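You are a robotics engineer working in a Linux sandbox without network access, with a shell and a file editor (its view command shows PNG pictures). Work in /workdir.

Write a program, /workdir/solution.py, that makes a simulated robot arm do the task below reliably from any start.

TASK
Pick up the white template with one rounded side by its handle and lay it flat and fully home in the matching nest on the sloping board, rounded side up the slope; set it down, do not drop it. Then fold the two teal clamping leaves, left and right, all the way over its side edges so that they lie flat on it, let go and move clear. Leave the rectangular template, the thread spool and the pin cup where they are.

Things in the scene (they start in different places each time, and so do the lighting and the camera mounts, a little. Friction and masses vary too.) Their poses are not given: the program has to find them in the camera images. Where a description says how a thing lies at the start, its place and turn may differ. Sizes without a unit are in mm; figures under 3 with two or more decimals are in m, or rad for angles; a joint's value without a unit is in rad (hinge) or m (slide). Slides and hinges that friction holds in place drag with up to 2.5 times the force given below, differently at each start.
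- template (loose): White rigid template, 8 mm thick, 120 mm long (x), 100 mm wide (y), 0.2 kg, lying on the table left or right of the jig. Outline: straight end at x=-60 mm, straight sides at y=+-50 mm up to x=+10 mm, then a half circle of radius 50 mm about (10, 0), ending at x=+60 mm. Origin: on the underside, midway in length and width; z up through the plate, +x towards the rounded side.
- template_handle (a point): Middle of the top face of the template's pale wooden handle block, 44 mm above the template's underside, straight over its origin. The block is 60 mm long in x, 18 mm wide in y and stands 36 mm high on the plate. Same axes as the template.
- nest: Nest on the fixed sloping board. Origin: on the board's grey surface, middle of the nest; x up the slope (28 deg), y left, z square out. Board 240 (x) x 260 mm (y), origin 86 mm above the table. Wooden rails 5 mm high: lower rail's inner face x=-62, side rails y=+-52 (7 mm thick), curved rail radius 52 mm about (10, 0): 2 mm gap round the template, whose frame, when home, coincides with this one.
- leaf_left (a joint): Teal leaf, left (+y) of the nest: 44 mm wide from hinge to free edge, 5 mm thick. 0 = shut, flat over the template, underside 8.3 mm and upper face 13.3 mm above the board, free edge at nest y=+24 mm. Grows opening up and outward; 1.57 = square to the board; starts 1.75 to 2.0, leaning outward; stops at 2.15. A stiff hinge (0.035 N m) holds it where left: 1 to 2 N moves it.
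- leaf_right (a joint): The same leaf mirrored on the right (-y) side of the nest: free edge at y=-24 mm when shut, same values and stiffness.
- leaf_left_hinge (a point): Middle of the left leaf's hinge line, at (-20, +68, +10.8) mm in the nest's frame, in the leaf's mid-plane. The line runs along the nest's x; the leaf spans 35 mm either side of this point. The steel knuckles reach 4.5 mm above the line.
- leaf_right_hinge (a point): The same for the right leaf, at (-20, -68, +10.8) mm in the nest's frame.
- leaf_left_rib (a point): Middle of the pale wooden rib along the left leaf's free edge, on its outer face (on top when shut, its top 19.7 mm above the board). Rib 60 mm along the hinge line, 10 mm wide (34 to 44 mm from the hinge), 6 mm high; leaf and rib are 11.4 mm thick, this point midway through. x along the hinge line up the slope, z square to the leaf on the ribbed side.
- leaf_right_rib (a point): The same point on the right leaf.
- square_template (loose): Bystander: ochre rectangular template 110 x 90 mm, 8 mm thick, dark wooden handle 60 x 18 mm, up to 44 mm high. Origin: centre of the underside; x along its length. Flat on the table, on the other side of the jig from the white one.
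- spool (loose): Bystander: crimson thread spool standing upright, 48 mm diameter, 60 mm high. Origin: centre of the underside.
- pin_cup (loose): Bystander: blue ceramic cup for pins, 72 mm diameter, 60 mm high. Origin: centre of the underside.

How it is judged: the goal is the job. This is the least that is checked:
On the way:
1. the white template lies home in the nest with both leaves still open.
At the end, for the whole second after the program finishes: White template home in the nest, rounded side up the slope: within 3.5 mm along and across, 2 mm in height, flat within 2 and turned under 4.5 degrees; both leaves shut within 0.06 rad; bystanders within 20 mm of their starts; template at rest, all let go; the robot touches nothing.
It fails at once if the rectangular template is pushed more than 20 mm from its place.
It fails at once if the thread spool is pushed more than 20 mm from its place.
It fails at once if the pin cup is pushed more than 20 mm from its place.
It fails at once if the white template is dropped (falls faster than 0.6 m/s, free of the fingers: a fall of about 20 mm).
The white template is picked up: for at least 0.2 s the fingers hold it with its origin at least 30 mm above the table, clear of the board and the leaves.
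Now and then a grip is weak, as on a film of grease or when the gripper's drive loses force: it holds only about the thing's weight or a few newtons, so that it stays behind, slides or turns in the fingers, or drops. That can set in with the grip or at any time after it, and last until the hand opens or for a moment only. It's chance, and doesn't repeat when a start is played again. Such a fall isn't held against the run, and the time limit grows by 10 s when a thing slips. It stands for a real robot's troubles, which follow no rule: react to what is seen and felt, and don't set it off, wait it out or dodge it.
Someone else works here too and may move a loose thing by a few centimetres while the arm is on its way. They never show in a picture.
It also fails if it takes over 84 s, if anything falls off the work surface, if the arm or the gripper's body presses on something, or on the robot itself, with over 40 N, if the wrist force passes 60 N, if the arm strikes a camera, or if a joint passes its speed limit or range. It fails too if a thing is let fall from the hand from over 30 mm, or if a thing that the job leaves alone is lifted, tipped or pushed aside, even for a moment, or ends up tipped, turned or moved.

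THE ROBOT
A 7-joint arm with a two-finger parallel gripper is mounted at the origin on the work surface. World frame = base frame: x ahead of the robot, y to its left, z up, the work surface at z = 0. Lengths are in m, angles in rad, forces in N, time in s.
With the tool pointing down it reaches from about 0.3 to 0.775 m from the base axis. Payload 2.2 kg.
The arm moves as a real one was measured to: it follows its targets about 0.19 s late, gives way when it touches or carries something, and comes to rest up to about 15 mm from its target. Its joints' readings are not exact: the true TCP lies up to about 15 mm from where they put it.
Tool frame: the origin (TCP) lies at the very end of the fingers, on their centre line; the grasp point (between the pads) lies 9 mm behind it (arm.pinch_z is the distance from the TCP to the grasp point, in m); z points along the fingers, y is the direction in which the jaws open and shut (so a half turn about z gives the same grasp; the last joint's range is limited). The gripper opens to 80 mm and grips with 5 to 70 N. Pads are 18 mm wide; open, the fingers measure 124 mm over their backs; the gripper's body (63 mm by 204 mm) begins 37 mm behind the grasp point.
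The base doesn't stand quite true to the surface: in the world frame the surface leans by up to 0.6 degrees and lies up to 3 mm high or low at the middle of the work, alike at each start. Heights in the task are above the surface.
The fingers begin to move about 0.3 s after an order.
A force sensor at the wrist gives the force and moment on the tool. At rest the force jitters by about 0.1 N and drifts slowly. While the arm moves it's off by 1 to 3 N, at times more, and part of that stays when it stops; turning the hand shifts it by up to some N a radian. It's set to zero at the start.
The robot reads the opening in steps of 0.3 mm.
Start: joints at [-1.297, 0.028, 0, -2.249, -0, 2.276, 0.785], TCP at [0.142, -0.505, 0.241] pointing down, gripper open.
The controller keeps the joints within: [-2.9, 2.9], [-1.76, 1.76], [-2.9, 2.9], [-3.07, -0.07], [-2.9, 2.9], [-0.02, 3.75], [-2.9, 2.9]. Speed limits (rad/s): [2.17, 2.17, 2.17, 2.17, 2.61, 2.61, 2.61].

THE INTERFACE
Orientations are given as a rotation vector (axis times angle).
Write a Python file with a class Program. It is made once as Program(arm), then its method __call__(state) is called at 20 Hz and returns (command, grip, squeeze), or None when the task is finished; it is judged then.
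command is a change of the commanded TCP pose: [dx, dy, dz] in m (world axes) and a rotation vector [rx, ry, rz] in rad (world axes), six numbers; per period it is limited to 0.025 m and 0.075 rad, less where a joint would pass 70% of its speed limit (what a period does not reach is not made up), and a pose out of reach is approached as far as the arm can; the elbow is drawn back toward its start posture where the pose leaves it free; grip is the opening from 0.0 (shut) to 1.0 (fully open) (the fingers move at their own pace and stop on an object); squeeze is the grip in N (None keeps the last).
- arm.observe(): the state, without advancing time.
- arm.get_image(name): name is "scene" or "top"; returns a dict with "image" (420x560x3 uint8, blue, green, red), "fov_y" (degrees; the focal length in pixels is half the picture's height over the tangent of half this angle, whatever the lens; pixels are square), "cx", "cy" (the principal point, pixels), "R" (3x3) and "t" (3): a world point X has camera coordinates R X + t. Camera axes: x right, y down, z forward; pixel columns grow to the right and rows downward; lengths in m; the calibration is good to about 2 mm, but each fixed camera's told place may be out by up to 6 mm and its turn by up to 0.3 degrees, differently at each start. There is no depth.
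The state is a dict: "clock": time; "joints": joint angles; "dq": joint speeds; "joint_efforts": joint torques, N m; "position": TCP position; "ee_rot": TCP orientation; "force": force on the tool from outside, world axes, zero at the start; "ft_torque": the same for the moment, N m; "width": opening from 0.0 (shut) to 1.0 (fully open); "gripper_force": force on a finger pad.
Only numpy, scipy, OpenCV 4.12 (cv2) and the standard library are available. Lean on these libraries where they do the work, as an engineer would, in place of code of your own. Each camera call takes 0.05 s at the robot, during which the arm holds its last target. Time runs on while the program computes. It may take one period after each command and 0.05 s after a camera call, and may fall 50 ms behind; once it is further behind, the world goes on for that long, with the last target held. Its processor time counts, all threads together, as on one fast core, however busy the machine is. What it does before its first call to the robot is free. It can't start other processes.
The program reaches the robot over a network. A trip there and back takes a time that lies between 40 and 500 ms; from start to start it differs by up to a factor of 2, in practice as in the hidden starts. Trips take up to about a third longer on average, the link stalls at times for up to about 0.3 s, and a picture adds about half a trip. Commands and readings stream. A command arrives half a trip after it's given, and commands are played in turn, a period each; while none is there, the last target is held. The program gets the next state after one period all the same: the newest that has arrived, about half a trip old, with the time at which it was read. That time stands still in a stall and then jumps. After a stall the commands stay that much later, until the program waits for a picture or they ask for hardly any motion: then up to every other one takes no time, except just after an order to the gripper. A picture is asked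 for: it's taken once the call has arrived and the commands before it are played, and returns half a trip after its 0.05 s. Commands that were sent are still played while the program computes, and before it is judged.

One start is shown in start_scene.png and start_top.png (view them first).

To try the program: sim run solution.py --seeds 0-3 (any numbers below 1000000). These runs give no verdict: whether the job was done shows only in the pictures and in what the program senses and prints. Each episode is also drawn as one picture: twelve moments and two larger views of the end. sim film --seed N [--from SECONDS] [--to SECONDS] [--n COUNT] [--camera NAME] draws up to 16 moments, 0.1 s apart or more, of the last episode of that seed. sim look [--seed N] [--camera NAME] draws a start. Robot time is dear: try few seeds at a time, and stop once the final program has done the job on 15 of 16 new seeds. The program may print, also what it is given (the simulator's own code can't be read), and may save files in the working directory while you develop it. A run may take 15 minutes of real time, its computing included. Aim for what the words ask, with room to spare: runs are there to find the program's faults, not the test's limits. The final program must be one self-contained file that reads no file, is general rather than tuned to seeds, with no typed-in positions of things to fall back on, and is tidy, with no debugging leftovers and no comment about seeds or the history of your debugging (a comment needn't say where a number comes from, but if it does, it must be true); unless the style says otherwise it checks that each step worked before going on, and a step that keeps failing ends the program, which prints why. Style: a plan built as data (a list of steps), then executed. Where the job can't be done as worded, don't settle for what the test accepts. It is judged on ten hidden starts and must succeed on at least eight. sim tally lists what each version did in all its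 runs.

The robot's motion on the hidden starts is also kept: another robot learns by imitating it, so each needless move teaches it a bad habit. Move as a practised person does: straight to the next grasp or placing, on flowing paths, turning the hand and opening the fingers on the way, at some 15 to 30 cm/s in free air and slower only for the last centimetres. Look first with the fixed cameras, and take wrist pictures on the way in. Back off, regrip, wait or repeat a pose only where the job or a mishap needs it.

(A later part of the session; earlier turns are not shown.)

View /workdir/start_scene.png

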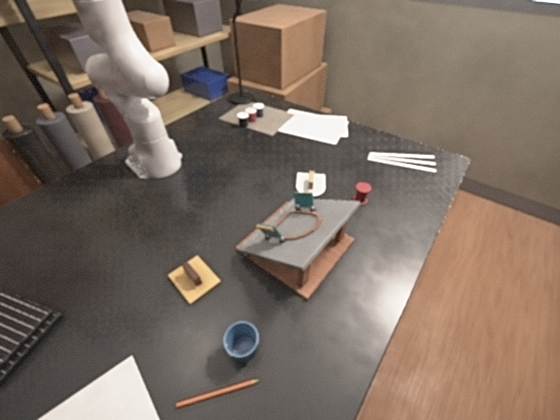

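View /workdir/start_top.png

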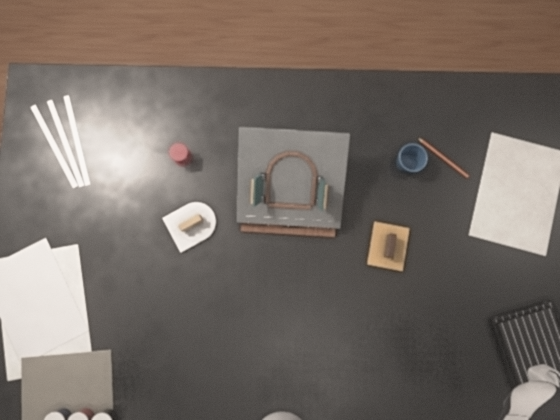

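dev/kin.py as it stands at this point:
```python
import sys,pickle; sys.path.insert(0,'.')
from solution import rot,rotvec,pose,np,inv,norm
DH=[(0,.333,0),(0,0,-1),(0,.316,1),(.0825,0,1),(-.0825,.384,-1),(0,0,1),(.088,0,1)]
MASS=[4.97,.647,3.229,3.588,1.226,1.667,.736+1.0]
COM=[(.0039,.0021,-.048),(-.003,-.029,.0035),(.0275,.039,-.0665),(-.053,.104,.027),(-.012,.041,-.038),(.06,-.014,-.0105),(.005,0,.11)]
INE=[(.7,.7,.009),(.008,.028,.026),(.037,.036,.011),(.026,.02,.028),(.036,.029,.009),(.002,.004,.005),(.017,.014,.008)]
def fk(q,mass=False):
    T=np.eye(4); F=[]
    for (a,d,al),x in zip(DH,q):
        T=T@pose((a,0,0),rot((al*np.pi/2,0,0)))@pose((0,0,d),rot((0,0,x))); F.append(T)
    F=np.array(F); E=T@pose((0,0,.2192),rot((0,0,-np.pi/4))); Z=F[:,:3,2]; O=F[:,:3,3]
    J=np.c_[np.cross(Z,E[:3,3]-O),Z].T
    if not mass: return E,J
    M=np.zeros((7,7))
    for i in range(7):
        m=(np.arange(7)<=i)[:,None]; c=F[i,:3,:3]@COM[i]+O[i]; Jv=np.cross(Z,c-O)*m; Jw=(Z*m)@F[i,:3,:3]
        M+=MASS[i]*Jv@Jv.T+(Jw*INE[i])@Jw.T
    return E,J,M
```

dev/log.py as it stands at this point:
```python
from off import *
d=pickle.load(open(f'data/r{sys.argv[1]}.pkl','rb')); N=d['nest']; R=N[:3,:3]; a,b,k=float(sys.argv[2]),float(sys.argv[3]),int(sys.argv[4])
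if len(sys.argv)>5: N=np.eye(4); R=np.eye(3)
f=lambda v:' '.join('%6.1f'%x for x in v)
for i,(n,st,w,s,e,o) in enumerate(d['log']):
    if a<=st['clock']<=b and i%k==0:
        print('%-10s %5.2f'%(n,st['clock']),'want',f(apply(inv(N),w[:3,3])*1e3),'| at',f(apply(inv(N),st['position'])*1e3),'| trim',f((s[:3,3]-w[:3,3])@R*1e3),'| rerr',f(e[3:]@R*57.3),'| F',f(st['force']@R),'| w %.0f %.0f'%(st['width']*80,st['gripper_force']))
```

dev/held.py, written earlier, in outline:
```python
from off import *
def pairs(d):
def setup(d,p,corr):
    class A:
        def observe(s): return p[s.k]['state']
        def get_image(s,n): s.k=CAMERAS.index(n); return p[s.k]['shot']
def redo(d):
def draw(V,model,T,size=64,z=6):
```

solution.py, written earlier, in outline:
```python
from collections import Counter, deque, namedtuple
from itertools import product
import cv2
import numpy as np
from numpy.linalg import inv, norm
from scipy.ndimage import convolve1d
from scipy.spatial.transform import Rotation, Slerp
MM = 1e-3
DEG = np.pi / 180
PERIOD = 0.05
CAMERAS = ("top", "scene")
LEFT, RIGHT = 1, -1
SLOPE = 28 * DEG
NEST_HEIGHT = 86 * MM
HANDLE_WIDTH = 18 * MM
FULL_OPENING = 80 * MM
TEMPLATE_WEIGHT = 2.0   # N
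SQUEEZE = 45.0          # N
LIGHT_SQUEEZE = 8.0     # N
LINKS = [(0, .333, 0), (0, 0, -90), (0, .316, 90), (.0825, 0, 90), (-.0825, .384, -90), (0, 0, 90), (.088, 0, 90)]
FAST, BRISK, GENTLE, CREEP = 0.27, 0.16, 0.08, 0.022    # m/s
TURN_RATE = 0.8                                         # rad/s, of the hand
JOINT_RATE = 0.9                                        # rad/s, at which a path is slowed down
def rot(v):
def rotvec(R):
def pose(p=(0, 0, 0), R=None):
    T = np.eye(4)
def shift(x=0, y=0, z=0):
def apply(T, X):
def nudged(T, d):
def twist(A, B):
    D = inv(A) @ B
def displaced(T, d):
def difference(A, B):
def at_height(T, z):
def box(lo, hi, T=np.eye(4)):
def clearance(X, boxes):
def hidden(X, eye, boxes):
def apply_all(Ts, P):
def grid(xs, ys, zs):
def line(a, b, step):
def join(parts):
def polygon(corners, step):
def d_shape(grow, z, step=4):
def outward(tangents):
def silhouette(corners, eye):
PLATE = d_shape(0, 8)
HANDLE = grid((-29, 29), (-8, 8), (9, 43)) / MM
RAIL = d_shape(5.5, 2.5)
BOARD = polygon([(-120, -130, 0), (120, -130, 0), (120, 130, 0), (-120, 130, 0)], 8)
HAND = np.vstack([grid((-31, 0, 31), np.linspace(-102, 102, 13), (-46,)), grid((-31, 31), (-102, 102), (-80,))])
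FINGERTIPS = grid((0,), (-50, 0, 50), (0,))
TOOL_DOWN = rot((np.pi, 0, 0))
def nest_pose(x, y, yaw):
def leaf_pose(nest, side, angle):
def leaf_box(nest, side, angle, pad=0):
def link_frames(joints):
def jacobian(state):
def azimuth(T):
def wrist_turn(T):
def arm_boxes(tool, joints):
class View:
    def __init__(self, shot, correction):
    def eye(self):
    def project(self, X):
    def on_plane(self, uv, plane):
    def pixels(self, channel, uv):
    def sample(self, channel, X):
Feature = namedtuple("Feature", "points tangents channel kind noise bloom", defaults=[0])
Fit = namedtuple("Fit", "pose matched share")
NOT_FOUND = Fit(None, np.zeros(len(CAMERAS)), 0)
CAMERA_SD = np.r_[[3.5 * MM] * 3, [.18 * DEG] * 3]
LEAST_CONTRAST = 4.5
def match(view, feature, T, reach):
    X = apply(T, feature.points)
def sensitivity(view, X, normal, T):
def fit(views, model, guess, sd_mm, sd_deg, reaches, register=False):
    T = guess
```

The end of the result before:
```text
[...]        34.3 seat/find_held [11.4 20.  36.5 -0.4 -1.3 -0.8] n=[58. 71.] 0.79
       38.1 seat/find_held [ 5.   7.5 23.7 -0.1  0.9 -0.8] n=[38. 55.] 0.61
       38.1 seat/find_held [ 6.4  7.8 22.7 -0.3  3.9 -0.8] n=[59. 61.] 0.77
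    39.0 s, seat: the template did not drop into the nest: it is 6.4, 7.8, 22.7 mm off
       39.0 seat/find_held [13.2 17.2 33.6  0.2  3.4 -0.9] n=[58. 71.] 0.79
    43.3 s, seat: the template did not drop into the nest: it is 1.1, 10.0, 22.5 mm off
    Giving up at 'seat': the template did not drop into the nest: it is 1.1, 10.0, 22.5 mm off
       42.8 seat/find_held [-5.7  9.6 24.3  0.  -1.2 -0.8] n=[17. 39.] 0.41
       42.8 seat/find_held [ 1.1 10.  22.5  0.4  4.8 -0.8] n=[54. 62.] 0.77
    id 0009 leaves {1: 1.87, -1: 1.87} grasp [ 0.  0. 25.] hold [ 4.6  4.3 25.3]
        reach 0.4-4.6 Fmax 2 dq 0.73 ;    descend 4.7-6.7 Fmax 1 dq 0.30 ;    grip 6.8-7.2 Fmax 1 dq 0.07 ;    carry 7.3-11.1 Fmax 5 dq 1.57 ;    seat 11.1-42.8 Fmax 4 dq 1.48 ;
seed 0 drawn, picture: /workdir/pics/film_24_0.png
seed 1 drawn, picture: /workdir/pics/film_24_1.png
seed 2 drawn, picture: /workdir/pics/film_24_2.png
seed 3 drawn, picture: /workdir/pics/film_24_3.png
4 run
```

```bash
cd /workdir; cat > dev/jl.py <<'E'
from kin import *
from solution import difference
np.set_printoptions(precision=2,suppress=True,linewidth=200)
d=pickle.load(open(f'data/r{sys.argv[1]}.pkl','rb')); L=d['log']
for i in range(8,len(L),int(sys.argv[4])):
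    n,st,w,s,e,o=L[i]; E,J=fk(st['joints']); v=difference(L[i-8][3],L[i-6][3])/.1
    if float(sys.argv[2])<st['clock']<float(sys.argv[3]): print('%-10s %5.1f'%(n,st['clock']),st['joints'],st['dq'],np.linalg.pinv(J)@v,'%.3f'%np.linalg.svd(J)[1][-1],(e[:3]*1e3).round())
E
python3 dev/jl.py 0009 7 15 4; python3 dev/log.py 4368 9.5 16 3;  python3 dev/log.py 4368 3.7 4.1 2 w;python3 dev/log.py 0009 3.2 3.6 2 w; python3 dev/jl.py 4368 16 25 5 | cut -c1-120
```

```text
grip         7.2 [ 0.38  0.63  0.15 -2.01 -0.17  2.63  1.97] [ 0.05  0.   -0.05  0.    0.06  0.01 -0.04] [ 0.   -0.02 -0.   -0.02 -0.    0.01  0.  ] 0.194 [-1. -0.  1.]
carry        7.3 [ 0.38  0.63  0.14 -2.01 -0.17  2.63  1.97] [ 0.05 -0.   -0.05  0.    0.05  0.   -0.03] [ 0.   -0.01 -0.   -0.02 -0.    0.01  0.  ] 0.194 [-1. -1.  2.]
carry        7.6 [ 0.4   0.63  0.13 -2.01 -0.15  2.63  1.96] [ 0.04 -0.   -0.03  0.    0.04 -0.   -0.02] [-0.   -0.04  0.   -0.02 -0.   -0.01  0.  ] 0.194 [-1. -1.  2.]
carry        7.8 [ 0.4   0.63  0.12 -2.01 -0.14  2.63  1.95] [ 0.04 -0.03 -0.04 -0.    0.05  0.   -0.04] [-0.01 -0.2   0.02 -0.07  0.02 -0.22 -0.01] 0.194 [-1. -1.  1.]
carry        8.0 [ 0.41  0.61  0.12 -2.01 -0.13  2.61  1.94] [ 0.02 -0.2  -0.01 -0.02  0.08 -0.2  -0.05] [-0.04 -0.32  0.05 -0.12  0.05 -0.21 -0.04] 0.194 [-3. -2. -0.]
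carry        8.2 [ 0.41  0.55  0.12 -2.01 -0.11  2.56  1.93] [ 0.01 -0.35  0.   -0.03  0.1  -0.32 -0.07] [-0.05 -0.35  0.06 -0.07  0.07 -0.28 -0.05] 0.194 [-4. -2. -0.]
carry        8.4 [ 0.41  0.48  0.12 -2.02 -0.09  2.5   1.92] [ 0.01 -0.36 -0.   -0.03  0.1  -0.32 -0.06] [-0.04 -0.32  0.05 -0.03  0.07 -0.29 -0.05] 0.194 [-5. -2. -0.]
carry        8.6 [ 0.42  0.41  0.12 -2.02 -0.08  2.43  1.9 ] [ 0.01 -0.32 -0.01 -0.01  0.07 -0.3  -0.06] [-0.03 -0.31  0.03 -0.02  0.05 -0.27 -0.06] 0.193 [-5. -1.  0.]
carry        8.8 [ 0.42  0.35  0.11 -2.03 -0.07  2.4   1.88] [ 0.01 -0.33 -0.08 -0.18 -0.   -0.01 -0.22] [-0.06 -0.4  -0.07 -0.44 -0.22  0.29 -0.22] 0.194 [-5. -1. -3.]
carry        9.0 [ 0.42  0.27  0.08 -2.12 -0.09  2.44  1.81] [-0.02 -0.41 -0.25 -0.62 -0.25  0.48 -0.42] [-0.15 -0.49 -0.15 -0.78 -0.36  0.58 -0.44] 0.202 [-6.  2. -2.]
carry        9.2 [ 0.4   0.19  0.03 -2.26 -0.16  2.56  1.72] [-0.18 -0.42 -0.27 -0.78 -0.46  0.7  -0.47] [-0.19 -0.45 -0.21 -0.8  -0.48  0.7  -0.45] 0.215 [-10.   1.   2.]
carry        9.4 [ 0.35  0.11 -0.03 -2.42 -0.26  2.71  1.62] [-0.27 -0.39 -0.29 -0.74 -0.52  0.79 -0.51] [-0.26 -0.38 -0.27 -0.72 -0.51  0.79 -0.5 ] 0.204 [-11.   2.   4.]
carry        9.6 [ 0.29  0.04 -0.09 -2.56 -0.36  2.88  1.51] [-0.36 -0.3  -0.32 -0.65 -0.42  0.88 -0.69] [-0.34 -0.26 -0.33 -0.61 -0.44  0.88 -0.66] 0.138 [-10.   1.   4.]
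carry        9.8 [ 0.22 -0.01 -0.16 -2.67 -0.4   3.05  1.33] [-0.24 -0.16 -0.47 -0.53  0.    0.89 -1.16] [-0.3  -0.05 -0.34 -0.43  0.03  0.87 -1.04] 0.075 [-8. -1.  3.]
carry       10.0 [ 0.29 -0.02 -0.33 -2.75 -0.31  3.19  1.07] [ 0.99 -0.   -1.21 -0.22  0.65  0.34 -1.05] [ 0.8   0.5  -0.59 -0.08  2.42  0.71 -2.38] 0.026 [-0. -0. -4.]
carry       10.2 [ 0.55 -0.02 -0.58 -2.77 -0.19  3.21  0.93] [ 1.54  0.   -1.29  0.    0.75  0.   -0.56] [ 2.11  0.53 -1.26  0.16  3.52  0.25 -2.57] 0.013 [ 5. -2. -9.]
carry       10.4 [ 0.88 -0.02 -0.87 -2.77 -0.06  3.22  0.84] [ 1.53  0.01 -1.4  -0.    0.38  0.02 -0.28] [ 3.53  0.27 -2.57  0.04  4.16  0.18 -3.26] 0.007 [ 13. -15. -25.]
carry       10.6 [ 1.11 -0.01 -1.08 -2.77 -0.03  3.22  0.82] [ 0.7   0.05 -0.66 -0.    0.    0.04  0.  ] [ 2.89  0.15 -2.21  0.02  2.99  0.1  -2.34] 0.004 [ 19. -18. -33.]
carry       10.8 [ 1.15 -0.   -1.11 -2.77 -0.04  3.23  0.82] [-0.36  0.07  0.33  0.   -0.26  0.06  0.16] [  5.81   0.28  -2.6   -0.05  14.07   0.19 -11.07] 0.002 [ 20. -18. -36.]
carry       11.0 [ 0.95  0.01 -0.93 -2.77 -0.13  3.25  0.9 ] [-1.38  0.06  1.24  0.   -0.55  0.08  0.42] [-8.96  0.13 10.76 -0.14  8.06  0.24 -6.43] 0.003 [ 20. -19. -36.]
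seat        11.7 [ 0.24  0.04 -0.31 -2.74 -0.42  3.26  1.1 ] [-0.03  0.    0.06  0.   -0.01  0.    0.02] [-2.36  0.03  2.39  0.01  0.63  0.05 -0.63] 0.011 [ 16.  -5. -33.]
seat        11.9 [ 0.19  0.04 -0.26 -2.74 -0.43  3.26  1.12] [-0.78  0.01  0.78  0.03 -0.28 -0.    0.24] [-1.7   0.01  1.77 -0.01  0.46  0.02 -0.42] 0.011 [ 16.  -9. -33.]
seat        12.1 [ 0.02  0.05 -0.11 -2.73 -0.48  3.27  1.15] [-0.52  0.08  0.41  0.02 -0.07  0.13  0.  ] [-0.76  0.12  0.69  0.05 -0.13  0.13  0.06] 0.012 [ 15.  -9. -33.]
seat        12.3 [-0.03  0.07 -0.07 -2.73 -0.49  3.3   1.15] [-0.1   0.11  0.11  0.04 -0.    0.08 -0.  ] [-0.03  0.11  0.03  0.04 -0.01  0.1   0.02] 0.019 [ 16.  -6. -32.]
seat        12.5 [-0.04  0.09 -0.05 -2.72 -0.49  3.31  1.15] [-0.03  0.08  0.06  0.04 -0.    0.03 -0.  ] [ 0.04  0.05 -0.04  0.03  0.02  0.03 -0.02] 0.025 [ 17.  -9. -32.]
seat        12.7 [-0.05  0.1  -0.04 -2.71 -0.47  3.31  1.15] [-0.    0.03  0.03  0.    0.12  0.02 -0.09] [ 0.08  0.02 -0.08  0.    0.05  0.03 -0.05] 0.028 [ 16. -10. -32.]
seat        12.9 [-0.05  0.1  -0.04 -2.71 -0.45  3.32  1.12] [ 0.    0.02  0.02  0.    0.16  0.03 -0.14] [ 0.15  0.02 -0.13 -0.    0.1   0.03 -0.08] 0.030 [ 16.  -9. -33.]
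seat        13.1 [-0.05  0.1  -0.04 -2.71 -0.41  3.32  1.09] [ 0.02  0.02  0.    0.    0.16  0.03 -0.16] [ 0.17  0.02 -0.14 -0.01  0.11  0.04 -0.09] 0.034 [ 15.  -7. -33.]
seat        13.3 [-0.04  0.11 -0.04 -2.71 -0.38  3.33  1.06] [ 0.03  0.02  0.    0.    0.13  0.03 -0.12] [ 0.11  0.02 -0.1  -0.01  0.08  0.03 -0.07] 0.038 [ 15.  -6. -33.]
seat        13.5 [-0.04  0.11 -0.04 -2.71 -0.36  3.33  1.04] [ 0.    0.02  0.02  0.    0.11  0.02 -0.1 ] [ 0.07  0.02 -0.06  0.    0.05  0.02 -0.05] 0.040 [ 15.  -6. -33.]
seat        13.7 [-0.04  0.12 -0.03 -2.71 -0.34  3.34  1.02] [-0.    0.02  0.02  0.    0.09  0.01 -0.08] [ 0.04  0.02 -0.04  0.01  0.03  0.01 -0.03] 0.043 [ 15.  -6. -33.]
seat        13.9 [-0.04  0.12 -0.03 -2.71 -0.32  3.34  1.01] [-0.    0.02  0.02  0.    0.08  0.01 -0.07] [ 0.03  0.02 -0.03  0.02  0.03  0.01 -0.02] 0.044 [ 15.  -6. -33.]
seat        14.1 [-0.04  0.13 -0.02 -2.71 -0.3   3.34  0.99] [ 0.03  0.04  0.   -0.    0.15  0.03 -0.12] [ 0.15  0.07 -0.11  0.04  0.12  0.03 -0.08] 0.047 [ 15.  -6. -32.]
seat        14.3 [-0.03  0.14 -0.02 -2.71 -0.27  3.35  0.97] [ 0.05  0.07 -0.    0.02  0.13  0.04 -0.09] [ 0.11  0.08 -0.08  0.03  0.09  0.05 -0.06] 0.053 [ 17.  -7. -32.]
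seat        14.5 [-0.02  0.15 -0.02 -2.71 -0.24  3.36  0.95] [ 0.03  0.08 -0.    0.03  0.11  0.04 -0.08] [ 0.08  0.08 -0.06  0.03  0.07  0.05 -0.04] 0.059 [ 17.  -8. -32.]
seat        14.7 [-0.02  0.17 -0.02 -2.7  -0.23  3.37  0.94] [ 0.02  0.07  0.    0.03  0.08  0.03 -0.07] [ 0.06  0.06 -0.04  0.03  0.05  0.03 -0.03] 0.066 [0. 0. 0.]
carry       9.51 want   -2.3   37.6  100.8 | at   -1.1  119.2   96.2 | trim   -0.4   -2.9    9.6 | rerr   -0.2    0.5    0.8 | F   -1.4   -0.9   -2.1 | w 18 45
carry       9.62 want   -0.4   11.5   93.2 | at    0.3   88.8   97.1 | trim   -0.0   -1.9    5.0 | rerr   -0.2    0.4    0.9 | F   -1.3   -0.3   -2.1 | w 18 45
carry       9.82 want    0.3    1.3   79.4 | at    1.3   36.1   98.5 | trim    4.1   -0.2    0.4 | rerr   -0.1    0.0    1.3 | F   -1.3   -2.3   -2.3 | w 18 45
carry       9.97 want    0.4    0.0   65.0 | at   -0.6   14.5   98.6 | trim    5.7    0.1   -0.9 | rerr    0.1   -0.1    1.0 | F   -1.0   -0.5   -0.7 | w 18 45
carry      10.12 want    0.4    0.0   54.4 | at   -1.7    0.7   94.6 | trim    5.8    1.3   -1.2 | rerr   -0.4    0.8   -0.4 | F   -1.4   -0.7   -1.4 | w 18 45
carry      10.26 want    0.4    0.0   48.4 | at   -1.7   -7.8   82.5 | trim    5.9    2.0   -1.5 | rerr   -0.2    0.6    0.2 | F   -1.0   -1.3   -1.2 | w 18 45
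carry      10.42 want    0.4    0.0   46.7 | at   -1.4   -5.1   65.9 | trim    6.2    2.6   -2.0 | rerr   -0.1    0.2   -0.5 | F   -1.2   -0.1   -1.5 | w 18 45
seat       10.57 want    0.4   -0.0   46.6 | at   -1.2   -0.4   53.3 | trim    5.0    2.5   -1.2 | rerr   -0.1   -0.1   -0.3 | F   -1.2    0.7   -2.4 | w 18 45
seat       11.12 want   -0.6   -0.7   45.1 | at    2.2   -0.6   43.7 | trim    4.0    2.5   -0.3 | rerr    0.2   -0.1   -0.0 | F   -1.2    0.1   -1.6 | w 18 45
seat       11.27 want   -2.9   -2.4   41.6 | at    3.7   -1.2   43.7 | trim    2.3    2.5    1.2 | rerr    0.2    0.1    0.0 | F   -0.8    0.0   -1.6 | w 18 45
seat       11.42 want   -4.3   -3.4   38.1 | at    3.9   -1.5   43.1 | trim   -0.3    2.6    3.1 | rerr    0.2    0.2    0.1 | F   -0.5    0.3   -1.5 | w 18 45
seat       11.57 want   -4.4   -3.4   35.8 | at    0.3   -1.9   41.3 | trim   -1.5    2.2    4.0 | rerr   -0.0    0.2    0.1 | F   -1.1    0.1   -1.9 | w 18 45
seat       11.72 want   -4.4   -3.4   34.3 | at   -4.1   -3.3   39.2 | trim   -1.8    1.3    4.1 | rerr   -0.2    0.1    0.2 | F   -0.8    0.2   -1.6 | w 18 45
seat       11.86 want   -4.4   -3.4   31.6 | at   -6.4   -3.6   37.7 | trim   -1.3    1.2    3.8 | rerr   -0.2    0.0    0.3 | F   -0.8   -0.0   -1.7 | w 18 45
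seat       12.01 want   -4.4   -3.4   30.3 | at   -7.0   -2.3   36.5 | trim   -1.0    1.0    3.9 | rerr   -0.3    0.0    0.2 | F   -0.8    0.2   -1.3 | w 18 45
seat       12.17 want   -4.4   -3.4   29.4 | at   -6.8   -2.1   34.5 | trim   -0.6    0.7    3.9 | rerr   -0.3    0.0    0.2 | F   -1.1    0.7   -2.1 | w 18 45
seat       12.32 want   -4.4   -3.4   28.6 | at   -6.6   -2.5   32.7 | trim   -0.2    0.5    3.8 | rerr   -0.2    0.0    0.1 | F   -1.0    0.1   -1.6 | w 18 45
seat       12.47 want   -6.4   -2.6   32.2 | at   -6.2   -2.5   32.0 | trim   -0.0    0.4    4.4 | rerr    0.0    0.0   -0.0 | F   -1.4    0.2    3.2 | w 18 45
seat       12.94 want   -6.3   -2.5   34.5 | at   -6.3   -2.4   32.2 | trim    0.1    0.8    8.4 | rerr   -0.1    0.3   -0.0 | F   -0.7    0.1    3.4 | w 18 45
seat       13.09 want   -6.3   -2.5   40.1 | at   -6.2   -2.4   32.4 | trim    0.5    1.6   11.0 | rerr   -0.0    0.3    0.0 | F   -1.1    0.4    2.0 | w 18 45
seat       13.24 want   -6.3   -2.4   45.8 | at   -6.0   -2.9   33.9 | trim    0.6    1.9   11.2 | rerr    0.0    0.4    0.0 | F   -1.4    0.2   -2.1 | w 18 45
seat       13.39 want   -6.3   -2.4   48.2 | at   -5.0   -3.1   38.0 | trim    0.4    1.8   11.2 | rerr    0.4    0.1   -0.0 | F   -1.0    0.1   -2.1 | w 18 45
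seat       13.54 want   -6.3   -2.4   48.3 | at   -3.4   -0.7   44.2 | trim   -0.0    1.2   11.4 | rerr    0.6   -0.3   -0.1 | F   -1.2    0.4   -1.4 | w 18 45
seat       14.00 want   -5.7   -2.3   46.4 | at   -5.4   -0.6   50.5 | trim    1.9    0.7    6.7 | rerr    0.4   -0.4   -0.1 | F   -1.0    0.1   -2.1 | w 18 45
seat       14.16 want   -4.6   -2.2   42.2 | at   -5.7   -0.1   50.2 | trim    5.4    0.4   -0.4 | rerr    0.3   -0.5   -0.1 | F   -0.6    0.4   -1.8 | w 18 45
seat       14.30 want   -4.2   -2.2   38.9 | at   -6.0   -0.3   49.4 | trim    5.6   -0.1   -1.4 | rerr    0.2   -0.5   -0.1 | F   -0.9    0.6   -1.6 | w 18 45
seat       14.46 want   -4.2   -2.2   37.7 | at   -4.4   -1.1   45.6 | trim    5.3   -0.4   -1.7 | rerr    0.2   -0.5   -0.1 | F   -1.0    0.4   -1.5 | w 18 45
seat       14.61 want   -4.2   -2.2   36.2 | at   -3.9   -1.7   40.4 | trim    5.0   -0.5   -1.9 | rerr    0.2   -0.6   -0.2 | F   -0.8    0.5   -1.7 | w 18 45
seat       14.76 want   -4.2   -2.2   33.2 | at   -4.7   -2.2   36.9 | trim    4.7   -0.6   -2.2 | rerr    0.3   -0.8   -0.2 | F   -1.1    0.2   -1.9 | w 18 45
seat       14.91 want   -4.2   -2.2   29.9 | at   -4.7   -2.2   35.1 | trim    4.8   -0.6   -2.2 | rerr    0.2   -0.6   -0.1 | F   -1.2    0.2   -1.4 | w 18 45
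seat       15.06 want   -4.2   -2.2   26.6 | at   -4.5   -2.2   32.9 | trim    4.8   -0.6   -2.1 | rerr   -0.1    0.1   -0.1 | F   -1.1    0.3   -1.3 | w 18 45
seat       15.21 want   -4.2   -2.2   23.3 | at   -4.9   -2.6   29.8 | trim    4.9   -0.5   -2.1 | rerr   -0.2    0.4   -0.1 | F   -0.7    0.5   -1.6 | w 18 45
seat       15.35 want   -4.5   -2.7   27.0 | at   -4.5   -2.7   27.0 | trim    4.9   -0.5   -2.0 | rerr    0.0    0.0    0.0 | F   -1.3    0.4    5.3 | w 18 45
release    15.82 want   -4.0   -2.8   26.9 | at   -4.0   -2.8   26.9 | trim    2.8   -0.5   -4.0 | rerr   -0.0    0.0    0.0 | F   -2.7    0.6    8.5 | w 18 45
release    15.98 want   -4.0   -2.8   26.9 | at   -4.0   -2.8   27.0 | trim    1.7   -0.6   -5.2 | rerr   -0.1    0.1    0.0 | F   -2.5    0.6    8.7 | w 18 45
reach       3.73 want  494.9  228.0  132.5 | at  461.2  145.0  149.3 | trim    4.3    2.0   -2.0 | rerr    0.4    0.6   -0.8 | F   -0.3   -0.5    0.0 | w 80 0
reach       3.84 want  504.5  252.6  128.7 | at  472.1  173.2  145.7 | trim    4.1    2.2   -1.9 | rerr   -0.1    1.0   -0.7 | F   -0.3    0.2    1.0 | w 80 0
reach       3.94 want  513.3  275.1  123.9 | at  480.6  198.1  142.3 | trim    4.1    2.3   -2.0 | rerr   -0.3    0.6   -0.7 | F    0.8    0.6    0.1 | w 80 0
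reach       4.04 want  520.4  293.3  117.1 | at  489.6  222.8  139.7 | trim    4.0    2.4   -2.1 | rerr   -0.3   -0.0   -0.7 | F    1.4   -0.4   -0.4 | w 80 0
reach       3.26 want  451.3  100.5  146.6 | at  411.4    9.0  163.2 | trim    5.9    0.9   -4.1 | rerr    0.3    0.4   -0.2 | F    0.4   -0.2   -0.1 | w 80 0
reach       3.35 want  461.5  125.2  142.8 | at  421.9   30.5  160.3 | trim    5.9    1.2   -4.2 | rerr    0.5    0.1   -0.5 | F   -0.1   -0.6   -0.7 | w 80 0
reach       3.45 want  471.7  149.9  139.0 | at  432.5   54.7  156.7 | trim    5.8    1.5   -4.2 | rerr    0.7    0.1   -0.7 | F   -0.7    0.1   -0.3 | w 80 0
reach       3.55 want  481.8  174.6  135.2 | at  442.7   79.4  153.1 | trim    5.6    1.8   -4.3 | rerr    0.7    0.1   -0.8 | F   -0.8    0.8    0.1 | w 80 0
fold left   16.2 [ 0.11  0.32 -0.24 -2.59 -0.15  3.4   1.04] [-0.05  0.03  0.06  0.    0.07  0.08 -0.07] [ 0.01  0.04 -0
fold left   16.7 [ 0.1   0.32 -0.23 -2.59 -0.13  3.41  1.02] [ 0.   -0.    0.01 -0.    0.05 -0.   -0.04] [ 0.   -0.   -0
fold left   17.0 [ 0.11  0.3  -0.24 -2.59 -0.09  3.39  0.99] [ 0.19 -0.25 -0.13 -0.09  0.17 -0.21 -0.13] [ 0.36 -0.54 -0
fold left   17.2 [ 0.21  0.23 -0.32 -2.62 -0.04  3.34  0.95] [ 0.87 -0.39 -0.79 -0.17  0.32 -0.3  -0.28] [ 0.59 -0.46 -0
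fold left   17.5 [ 0.45  0.14 -0.49 -2.67  0.01  3.28  0.91] [ 0.53 -0.21 -0.08 -0.14  0.07 -0.01 -0.01] [ 0.06  0.04  0
fold left   17.8 [ 0.48  0.13 -0.41 -2.68  0.01  3.29  0.91] [-0.    0.06  0.42 -0.   -0.    0.12  0.  ] [-0.25  0.36  0
fold left   18.0 [ 0.44  0.18 -0.3  -2.65  0.01  3.31  0.91] [-0.29  0.33  0.4   0.25 -0.02  0.09 -0.  ] [-0.56  0.36  0
fold left   18.2 [ 0.37  0.27 -0.23 -2.59  0.    3.34  0.91] [-0.29  0.34  0.22  0.19 -0.05  0.15  0.03] [-0.33  0.27  0
fold left   18.5 [ 0.31  0.33 -0.2  -2.57 -0.    3.38  0.91] [-0.19  0.06  0.07 -0.02 -0.05  0.16  0.02] [-0.16 -0.26 -0
fold left   18.8 [ 0.27  0.31 -0.18 -2.59 -0.01  3.39  0.92] [-0.15 -0.1  -0.   -0.09  0.    0.    0.  ] [-0.11 -0.08 -0
fold left   19.0 [ 0.24  0.3  -0.18 -2.6  -0.01  3.39  0.92] [-0.14 -0.01 -0.   -0.03 -0.    0.01 -0.  ] [-0.1   0.05 -0
fold left   19.2 [ 0.21  0.3  -0.18 -2.61 -0.01  3.4   0.92] [-0.08  0.06  0.03  0.    0.    0.09  0.  ] [-0.08  0.18  0
fold left   19.5 [ 0.19  0.32 -0.17 -2.6  -0.01  3.41  0.92] [-0.07  0.08  0.03  0.06  0.    0.    0.  ] [-0.04  0.1   0
fold left   19.8 [ 0.17  0.34 -0.17 -2.59 -0.01  3.41  0.92] [-0.06  0.08  0.03  0.05  0.    0.   -0.  ] [-0.05  0.08  0
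fold left   20.0 [ 0.16  0.36 -0.16 -2.58 -0.01  3.41  0.92] [-0.07  0.06  0.04  0.04 -0.02  0.06 -0.  ] [-0.06  0.07  0
fold right  20.2 [ 0.14  0.36 -0.15 -2.58 -0.01  3.42  0.92] [-0.05 -0.    0.04 -0.    0.    0.01  0.  ] [-0.04  0.08  0
fold right  20.5 [ 0.14  0.36 -0.14 -2.58 -0.01  3.42  0.92] [ 0.   -0.01 -0.   -0.01 -0.   -0.   -0.  ] [ 0.12 -0.5  -0
fold right  20.8 [ 0.16  0.33 -0.16 -2.59  0.    3.39  0.91] [ 0.3  -0.3  -0.26 -0.12  0.15 -0.25 -0.12] [ 0.26 -0.57 -0
fold right  21.0 [ 0.32  0.21 -0.32 -2.64  0.07  3.32  0.85] [ 1.   -0.52 -1.01 -0.27  0.36 -0.27 -0.28] [-0.09 -0.23 -0
fold right  21.2 [ 0.41  0.12 -0.45 -2.71  0.11  3.3   0.83] [-0.43 -0.17  0.04 -0.21  0.01  0.   -0.  ] [-0.66 -0.02  0
fold right  21.5 [ 0.25  0.11 -0.42 -2.74  0.08  3.32  0.84] [-0.66  0.    0.11 -0.04 -0.23  0.05  0.11] [-0.52  0.02  0
fold right  21.8 [ 0.09  0.11 -0.39 -2.74  0.02  3.33  0.87] [-0.53  0.07  0.16  0.03 -0.19  0.08  0.11] [-0.75  0.49  0
fold right  22.0 [-0.01  0.17 -0.33 -2.7  -0.01  3.35  0.9 ] [-0.33  0.33  0.28  0.21 -0.09  0.11  0.14] [-0.46  0.3   0
fold right  22.2 [-0.07  0.25 -0.27 -2.65 -0.03  3.38  0.93] [-0.17  0.31  0.21  0.17 -0.02  0.14  0.05] [-0.06  0.15  0
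fold right  22.5 [-0.09  0.3  -0.23 -2.63 -0.03  3.41  0.93] [ 0.04  0.03  0.09 -0.   -0.    0.05  0.  ] [ 0.16 -0.26 -0
fold right  22.8 [-0.07  0.29 -0.22 -2.64 -0.03  3.41  0.93] [ 0.13 -0.07  0.04 -0.06 -0.   -0.   -0.  ] [ 0.16 -0.04 -0
fold right  23.0 [-0.03  0.28 -0.21 -2.65 -0.02  3.41  0.93] [ 0.1  -0.    0.06 -0.    0.05  0.    0.  ] [0.06 0.23 0.06
fold right  23.2 [-0.02  0.29 -0.19 -2.64 -0.01  3.42  0.93] [-0.    0.1   0.07  0.07  0.01  0.    0.  ] [-0.03  0.13  0
fold right  23.5 [-0.02  0.32 -0.17 -2.62 -0.01  3.42  0.93] [-0.    0.11  0.05  0.08  0.01  0.03 -0.  ] [-0.05  0.08  0
fold right  23.8 [-0.03  0.34 -0.16 -2.61 -0.01  3.43  0.93] [-0.03  0.08  0.04  0.05  0.    0.03 -0.  ] [-0.01  0.08  0
withdraw    24.0 [-0.03  0.35 -0.16 -2.61 -0.01  3.44  0.93] [-0.03  0.    0.03  0.    0.01  0.   -0.01] [-0.03  0.08  0
withdraw    24.2 [-0.04  0.35 -0.15 -2.61 -0.    3.44  0.93] [ 0.   -0.    0.01 -0.01  0.03 -0.   -0.01] [ 0.09 -0.39 -0
withdraw    24.5 [-0.03  0.33 -0.16 -2.61  0.02  3.42  0.91] [ 0.21 -0.23 -0.15 -0.08  0.19 -0.2  -0.16] [ 0.23 -0.54 -0
withdraw    24.8 [ 0.12  0.22 -0.28 -2.66  0.11  3.35  0.83] [ 1.12 -0.54 -1.01 -0.25  0.6  -0.3  -0.5 ] [ 0.72 -0.58 -0
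```

```bash
cd /workdir; cat > dev/leaf.py <<'E'
from held import *
ims=[]
for name in sys.argv[1:]:
    d=pickle.load(open(f'data/r{name}.pkl','rb')); corr=redo(d)
    for p in pairs(d):
        if p[0]['step']!='withdraw': continue
        j=setup(d,p,corr); V=j.look(); arm=arm_boxes(j.tool,j.state['joints'])
        print(name,[round(float(leaf_angle(V,j.nest,s,arm)),2) for s in(1,-1)])
        out=[]
        for v in V:
            size,z=70,5; o=v.project(j.nest[:3,3])-size/2
            im=cv2.warpAffine(v.img,np.array([[z,0,-o[0]*z],[0,z,-o[1]*z]]),(size*z,)*2,flags=cv2.INTER_CUBIC)
            for s in(1,-1):
                for P in (grid((-30,30),(-s*39,),(8.9,)),grid((-35,35),(0,),(2.5,))):
                    a,b=((v.project(apply(leaf_pose(j.nest,s,0),P))-o)*z).astype(int); cv2.line(im,tuple(a),tuple(b),(0,0,255),1)
            out.append(im)
        ims.append(np.vstack(out))
ims+=[ims[0]*0]*(-len(ims)%5)
cv2.imwrite('pics/l.png',np.vstack([np.hstack(ims[i:i+5]) for i in range(0,len(ims),5)]))
E
python3 dev/leaf.py 4906 4368 7070 6853
python3 - <<'E'
import sys; sys.path.insert(0,'dev')
from kin import *
import solution as S
np.set_printoptions(precision=3,suppress=True,linewidth=200)
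q0=np.array([0,.028,0,-2.249,0,2.276,.785])
def ik(T):
    q=q0.copy()
    for _ in range(60):
        E,J=fk(q); q+=.4*J.T@np.linalg.solve(J@J.T+1e-4*np.eye(6),S.difference(E,T))
    return q,np.linalg.svd(fk(q)[1])[1][-1]
for nx in(.51,.54,.58):
  N=S.nest_pose(nx,0,0); print(nx)
  for x,z in((0,25),(0,49),(0,75),(0,105),(30,105),(-20,14),(-20,35),(-20,78),(-5,78),(-5,120)):
    r=[ik(N@S.shift(x,0,z)@pose(R=rot((0,a*S.DEG,0))@S.TOOL_DOWN)) for a in(-10,0,8,14,20,28)]
    print('  ',x,z,np.array([s for q,s in r]),r[1][0][[1,3,5]])
E
```

View /workdir/pics/l.png

```text
4906 [0.2, 0.32]
4906 [0.2, -0.0]
4368 [-0.1, 0.02]
7070 [-0.08, 0.05]
6853 [-0.1, -0.03]
0.51
   0 25 [0.158 0.102 0.083 0.127 0.192 0.224] [ 0.248 -2.685  3.422]
   0 49 [0.14  0.071 0.064 0.126 0.198 0.226] [ 0.155 -2.733  3.377]
   0 75 [0.117 0.032 0.067 0.142 0.214 0.227] [ 0.049 -2.781  3.318]
   0 105 [0.09  0.029 0.108 0.177 0.222 0.227] [-0.079 -2.829  3.239]
   30 105 [0.07  0.038 0.128 0.195 0.227 0.224] [-0.06  -2.746  3.174]
   -20 14 [0.172 0.126 0.094 0.117 0.174 0.227] [ 0.299 -2.708  3.496]
   -20 35 [0.159 0.103 0.067 0.107 0.175 0.227] [ 0.216 -2.754  3.458]
   -20 78 [0.126 0.045 0.05  0.127 0.201 0.227] [ 0.035 -2.838  3.361]
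   -5 78 [0.117 0.031 0.065 0.141 0.213 0.227] [ 0.036 -2.799  3.323]
   -5 120 [0.083 0.058 0.132 0.195 0.218 0.226] [-0.147 -2.864  3.205]
0.54
   0 25 [0.155 0.106 0.107 0.152 0.214 0.218] [ 0.296 -2.591  3.376]
   0 49 [0.137 0.078 0.091 0.149 0.216 0.22 ] [ 0.208 -2.639  3.336]
   0 75 [0.114 0.041 0.086 0.156 0.225 0.222] [ 0.11  -2.687  3.286]
   0 105 [0.085 0.013 0.108 0.179 0.228 0.224] [-0.007 -2.735  3.217]
   30 105 [0.065 0.04  0.132 0.2   0.225 0.218] [ 0.013 -2.65   3.152]
   -20 14 [0.171 0.126 0.111 0.142 0.199 0.221] [ 0.34  -2.616  3.445]
   -20 35 [0.157 0.104 0.09  0.133 0.197 0.223] [ 0.262 -2.661  3.412]
   -20 78 [0.123 0.045 0.068 0.139 0.211 0.226] [ 0.095 -2.745  3.328]
   -5 78 [0.115 0.038 0.082 0.153 0.223 0.223] [ 0.097 -2.705  3.291]
   -5 120 [0.075 0.035 0.123 0.191 0.227 0.225] [-0.07  -2.771  3.19 ]
0.58
   0 25 [0.153 0.118 0.139 0.186 0.216 0.206] [ 0.362 -2.461  3.312]
   0 49 [0.135 0.094 0.125 0.181 0.219 0.21 ] [ 0.281 -2.51   3.279]
   0 75 [0.112 0.067 0.118 0.181 0.221 0.212] [ 0.191 -2.558  3.237]
   0 105 [0.082 0.042 0.124 0.192 0.223 0.215] [ 0.085 -2.607  3.181]
   30 105 [0.065 0.066 0.149 0.215 0.217 0.207] [ 0.106 -2.52   3.115]
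   -20 14 [0.168 0.131 0.137 0.176 0.22  0.21 ] [ 0.399 -2.489  3.376]
   -20 35 [0.155 0.111 0.121 0.167 0.222 0.213] [ 0.327 -2.534  3.349]
   -20 78 [0.12  0.061 0.1   0.164 0.225 0.218] [ 0.173 -2.618  3.28 ]
   -5 78 [0.112 0.062 0.113 0.178 0.223 0.214] [ 0.178 -2.577  3.244]
   -5 120 [0.068 0.038 0.129 0.197 0.225 0.217] [ 0.027 -2.644  3.16 ]
```

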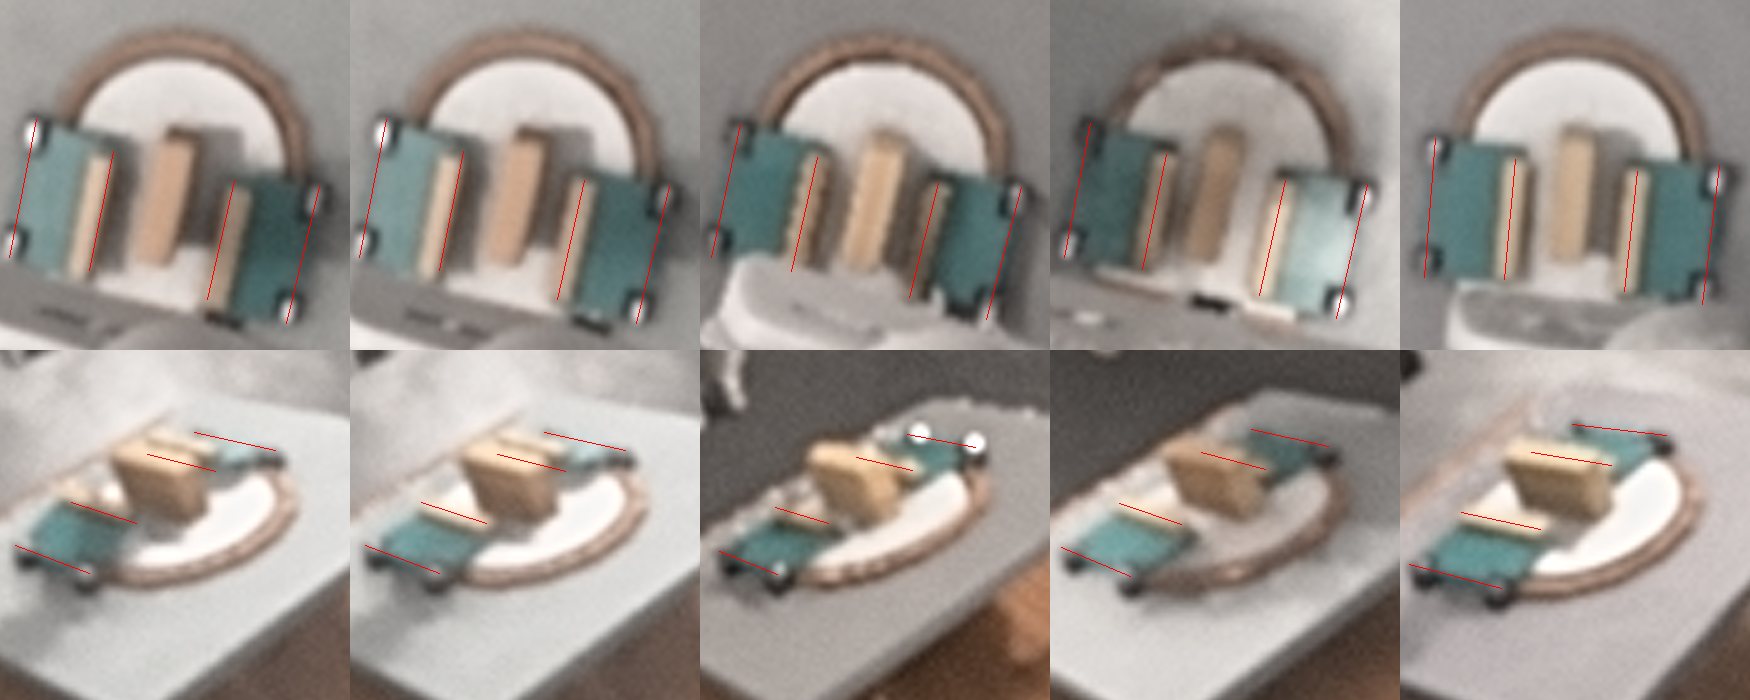

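```bash
cd /workdir; python3 dev/log.py 4906 24.6 27.2 2 | cut -c1-175 | sed 's/| rerr.*| F/| F/'; python3 dev/log.py 4906 29.3 31 2 | sed 's/| rerr.*| F/| F/'; python3 dev/log.py 4906 34.8 36 2| sed 's/| rerr.*| F/| F/'
```

```text
fold left  24.69 want  -20.0  113.7   32.9 | at  -15.0   90.1   79.5 | trim    1.1    2.7   -5.2 | F   -1.5   -0.8    0.6 | w 9 0
fold left  24.77 want  -20.0  106.1   33.4 | at  -17.9  103.3   76.4 | trim   -3.0    0.7   -0.4 | F   -1.6   -0.6    0.9 | w 2 0
fold left  24.88 want  -20.0   98.2   34.6 | at  -20.9  116.4   68.4 | trim   -4.3   -0.3    2.6 | F   -1.4    0.4    0.9 | w 1 0
fold left  24.98 want  -20.0   90.3   35.7 | at  -22.3  121.6   57.3 | trim   -4.3   -0.4    2.0 | F   -1.4   -0.4    0.4 | w 1 0
fold left  25.07 want  -20.0   82.5   36.8 | at  -22.6  120.9   46.0 | trim   -4.1   -0.7    1.3 | F   -1.1   -0.2   -0.6 | w 1 0
fold left  25.18 want  -20.0   75.0   37.1 | at  -22.2  115.7   35.3 | trim   -3.9   -1.1    1.2 | F   -1.2   -0.8   -1.0 | w 1 0
fold left  25.28 want  -20.0   68.3   36.3 | at  -21.8  109.1   30.9 | trim   -3.8   -1.5    1.5 | F   -3.8    2.6    7.2 | w 1 5
fold left  25.39 want  -20.0   62.8   34.3 | at  -21.8  106.7   32.5 | trim   -3.6   -2.1    1.0 | F   -1.3    1.5    1.8 | w 1 1
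fold left  25.48 want  -20.0   58.5   31.6 | at  -21.5  102.7   33.7 | trim   -3.4   -2.6   -1.1 | F   -2.3    2.3    4.4 | w 1 2
fold left  25.58 want  -20.0   55.2   28.5 | at  -21.2   96.4   35.3 | trim   -2.7   -3.0   -4.0 | F   -1.7    1.6    3.4 | w 1 2
fold left  25.68 want  -20.0   52.9   25.6 | at  -21.0   88.5   36.0 | trim   -1.5   -3.6   -5.3 | F   -2.1    0.8    3.1 | w 1 1
fold left  25.79 want  -20.0   51.5   23.1 | at  -20.7   77.0   34.8 | trim    0.0   -3.8   -6.5 | F   -1.3    0.9   -0.5 | w 1 1
fold left  25.87 want  -20.0   50.6   20.9 | at  -20.7   70.7   33.4 | trim    1.6   -3.9   -7.7 | F   -0.9    1.0   -1.2 | w 1 1
fold left  25.99 want  -20.0   49.8   18.8 | at  -20.6   62.8   31.6 | trim    2.7   -4.2   -8.6 | F   -1.3    1.1    0.1 | w 1 1
fold left  26.09 want  -20.0   49.1   16.7 | at  -20.6   58.6   29.5 | trim    2.9   -4.7   -8.9 | F   -0.1    1.8   -0.9 | w 1 1
fold left  26.19 want  -20.0   48.6   14.6 | at  -20.9   55.8   26.9 | trim    3.1   -5.3   -8.9 | F   -0.5    2.2   -1.0 | w 1 1
fold left  26.29 want  -20.0   48.3   12.5 | at  -20.9   53.6   23.9 | trim    3.2   -5.7   -8.9 | F   -1.1    1.9   -0.3 | w 1 1
fold left  26.38 want  -20.0   48.2   10.3 | at  -20.8   52.0   21.2 | trim    3.3   -6.0   -8.9 | F   -1.6    0.9    0.2 | w 1 1
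fold left  26.47 want  -20.0   48.2    8.1 | at  -20.7   50.8   18.7 | trim    3.4   -6.1   -8.9 | F   -1.2    1.4    0.4 | w 1 1
fold left  26.59 want  -20.0   48.2    5.9 | at  -20.6   49.6   15.2 | trim    3.4   -6.2   -8.8 | F   -1.9    1.7    0.8 | w 1 1
fold right 26.68 want  -20.5   49.4   15.4 | at  -20.4   49.4   14.5 | trim    2.8   -6.5   -7.4 | F   -6.6    0.2   12.1 | w 1 6
fold right 26.79 want  -20.5   49.4   20.3 | at  -20.4   49.4   14.5 | trim   -1.0   -8.2    0.4 | F   -6.7    0.4   11.8 | w 1 6
fold right 26.89 want  -20.5   49.4   31.4 | at  -20.5   49.4   14.5 | trim   -2.2   -8.5    3.5 | F   -6.4    0.6   13.0 | w 1 7
fold right 26.92 want  -20.5   49.4   46.5 | at  -20.5   49.4   14.5 | trim   -2.3   -8.6    4.1 | F   -6.2    0.4   13.6 | w 1 7
fold right 26.92 want  -20.5   48.4   61.8 | at  -20.5   49.4   14.5 | trim   -2.3   -8.6    4.3 | F   -6.2    0.4   13.6 | w 1 7
fold right 27.19 want  -20.5   42.4   73.3 | at  -20.4   49.4   14.7 | trim   -2.3   -8.4    4.5 | F   -4.6    1.9    6.3 | w 1 4
fold right 29.39 want  -20.0  -53.1   26.4 | at  -18.9  -94.0   32.9 | trim    2.6    3.2   -8.2 | F   -3.1   -3.0    3.9 | w 1 2
fold right 29.48 want  -20.0  -51.4   23.8 | at  -18.8  -86.3   33.3 | trim    2.5    4.6   -8.1 | F   -1.5   -2.1    0.3 | w 1 1
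fold right 29.59 want  -20.0  -50.4   21.5 | at  -18.3  -76.6   33.1 | trim    2.4    5.8   -8.1 | F   -2.0   -2.4   -0.7 | w 1 1
fold right 29.68 want  -20.0  -49.7   19.4 | at  -18.2  -71.0   31.5 | trim    2.3    6.9   -8.2 | F   -1.0   -2.9   -0.9 | w 1 1
fold right 29.78 want  -20.0  -49.0   17.3 | at  -18.2  -66.7   28.4 | trim    2.1    8.1   -8.2 | F   -1.0   -3.3    1.2 | w 1 1
fold right 29.89 want  -20.0  -48.4   15.3 | at  -18.2  -63.4   25.4 | trim    1.9    9.4   -8.2 | F   -0.9   -3.9    0.6 | w 1 1
fold right 29.99 want  -20.0  -48.0   13.1 | at  -18.3  -59.5   23.0 | trim    1.7   10.4   -8.3 | F   -1.0   -3.0    1.0 | w 1 1
fold right 30.08 want  -20.0  -47.8   10.9 | at  -18.7  -55.2   21.1 | trim    1.5   11.1   -8.3 | F   -0.6   -2.9    1.2 | w 1 1
fold right 30.15 want  -20.0  -47.8    8.7 | at  -19.1  -51.9   19.7 | trim    1.4   11.3   -8.2 | F   -1.0   -2.5    1.7 | w 1 1
fold right 30.15 want  -20.0  -47.8    6.5 | at  -19.1  -51.9   19.7 | trim    1.3   11.5   -8.2 | F   -1.0   -2.5    1.7 | w 1 1
withdraw   30.39 want  -19.3  -48.1   14.6 | at  -19.3  -48.1   14.5 | trim    1.2   11.5   -8.1 | F   -5.4   -5.6   15.9 | w 1 9
withdraw   30.48 want  -19.3  -48.1   16.1 | at  -19.3  -48.1   14.5 | trim    0.0   11.4   -5.2 | F   -5.5   -6.3   15.8 | w 1 8
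withdraw   30.59 want  -19.3  -48.1   21.5 | at  -19.3  -48.1   14.4 | trim   -3.5   11.1    2.3 | F   -6.1   -6.6   17.9 | w 1 9
withdraw   30.69 want  -19.3  -48.1   32.1 | at  -19.3  -48.1   14.3 | trim   -4.3   11.2    4.4 | F   -6.5   -7.2   19.7 | w 1 10
withdraw   30.78 want  -19.5  -48.1   46.6 | at  -19.3  -48.1   14.3 | trim   -4.4   11.2    4.7 | F   -6.8   -7.0   21.6 | w 1 11
withdraw   30.89 want  -20.1  -48.1   62.5 | at  -19.2  -48.1   14.5 | trim   -4.4   11.0    4.8 | F   -5.4   -5.4   13.0 | w 1 7
withdraw   30.99 want  -21.1  -48.1   78.4 | at  -19.2  -48.1   14.6 | trim   -4.3   10.6    5.0 | F   -3.1   -5.3    7.3 | w 1 4
fold right 34.88 want  -20.0  -48.8   16.6 | at  -20.1  -50.9   26.0 | trim    1.7    0.9   -4.6 | F   -1.0   -0.9    1.2 | w 1 1
fold right 34.98 want  -20.0  -48.2   14.5 | at  -20.3  -50.6   23.6 | trim    1.7    0.8   -4.6 | F   -1.0   -1.6    0.7 | w 1 0
fold right 35.08 want  -20.0  -47.9   12.4 | at  -20.6  -50.7   21.1 | trim    1.8    0.9   -4.7 | F   -0.9   -1.3    0.8 | w 1 1
fold right 35.17 want  -20.0  -47.8   10.2 | at  -20.6  -50.2   19.3 | trim    1.9    0.9   -4.7 | F   -1.3   -1.3    1.2 | w 1 1
fold right 35.28 want  -20.0  -47.8    8.0 | at  -20.5  -49.8   17.1 | trim    1.9    1.0   -4.7 | F   -1.5   -1.3    1.7 | w 1 1
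fold right 35.38 want  -20.0  -47.8    5.8 | at  -20.5  -49.6   15.4 | trim    2.0    1.1   -4.7 | F   -1.1   -1.4    1.3 | w 1 1
withdraw   35.48 want  -20.5  -49.5   15.0 | at  -20.5  -49.5   14.5 | trim    1.6    1.1   -3.8 | F   -5.4   -3.0   13.4 | w 1 7
withdraw   35.58 want  -20.5  -49.5   18.2 | at  -20.5  -49.5   14.4 | trim   -1.1    0.8    2.6 | F   -5.8   -3.4   15.8 | w 1 8
withdraw   35.68 want  -20.5  -49.5   26.2 | at  -20.4  -49.5   14.5 | trim   -3.4    0.8    7.2 | F   -5.2   -2.2   10.8 | w 1 5
withdraw   35.78 want  -20.5  -49.5   39.0 | at  -20.4  -49.6   14.6 | trim   -3.7    0.9    8.1 | F   -4.1   -1.4    7.4 | w 1 4
withdraw   35.88 want  -20.8  -49.5   54.5 | at  -20.3  -49.5   15.1 | trim   -3.7    0.9    8.1 | F   -1.4   -1.0   -0.4 | w 1 0
withdraw   35.98 want  -21.5  -49.5   70.4 | at  -19.1  -49.4   18.4 | trim   -3.8    0.8    8.1 | F   -0.8   -0.6   -0.4 | w 1 0
```

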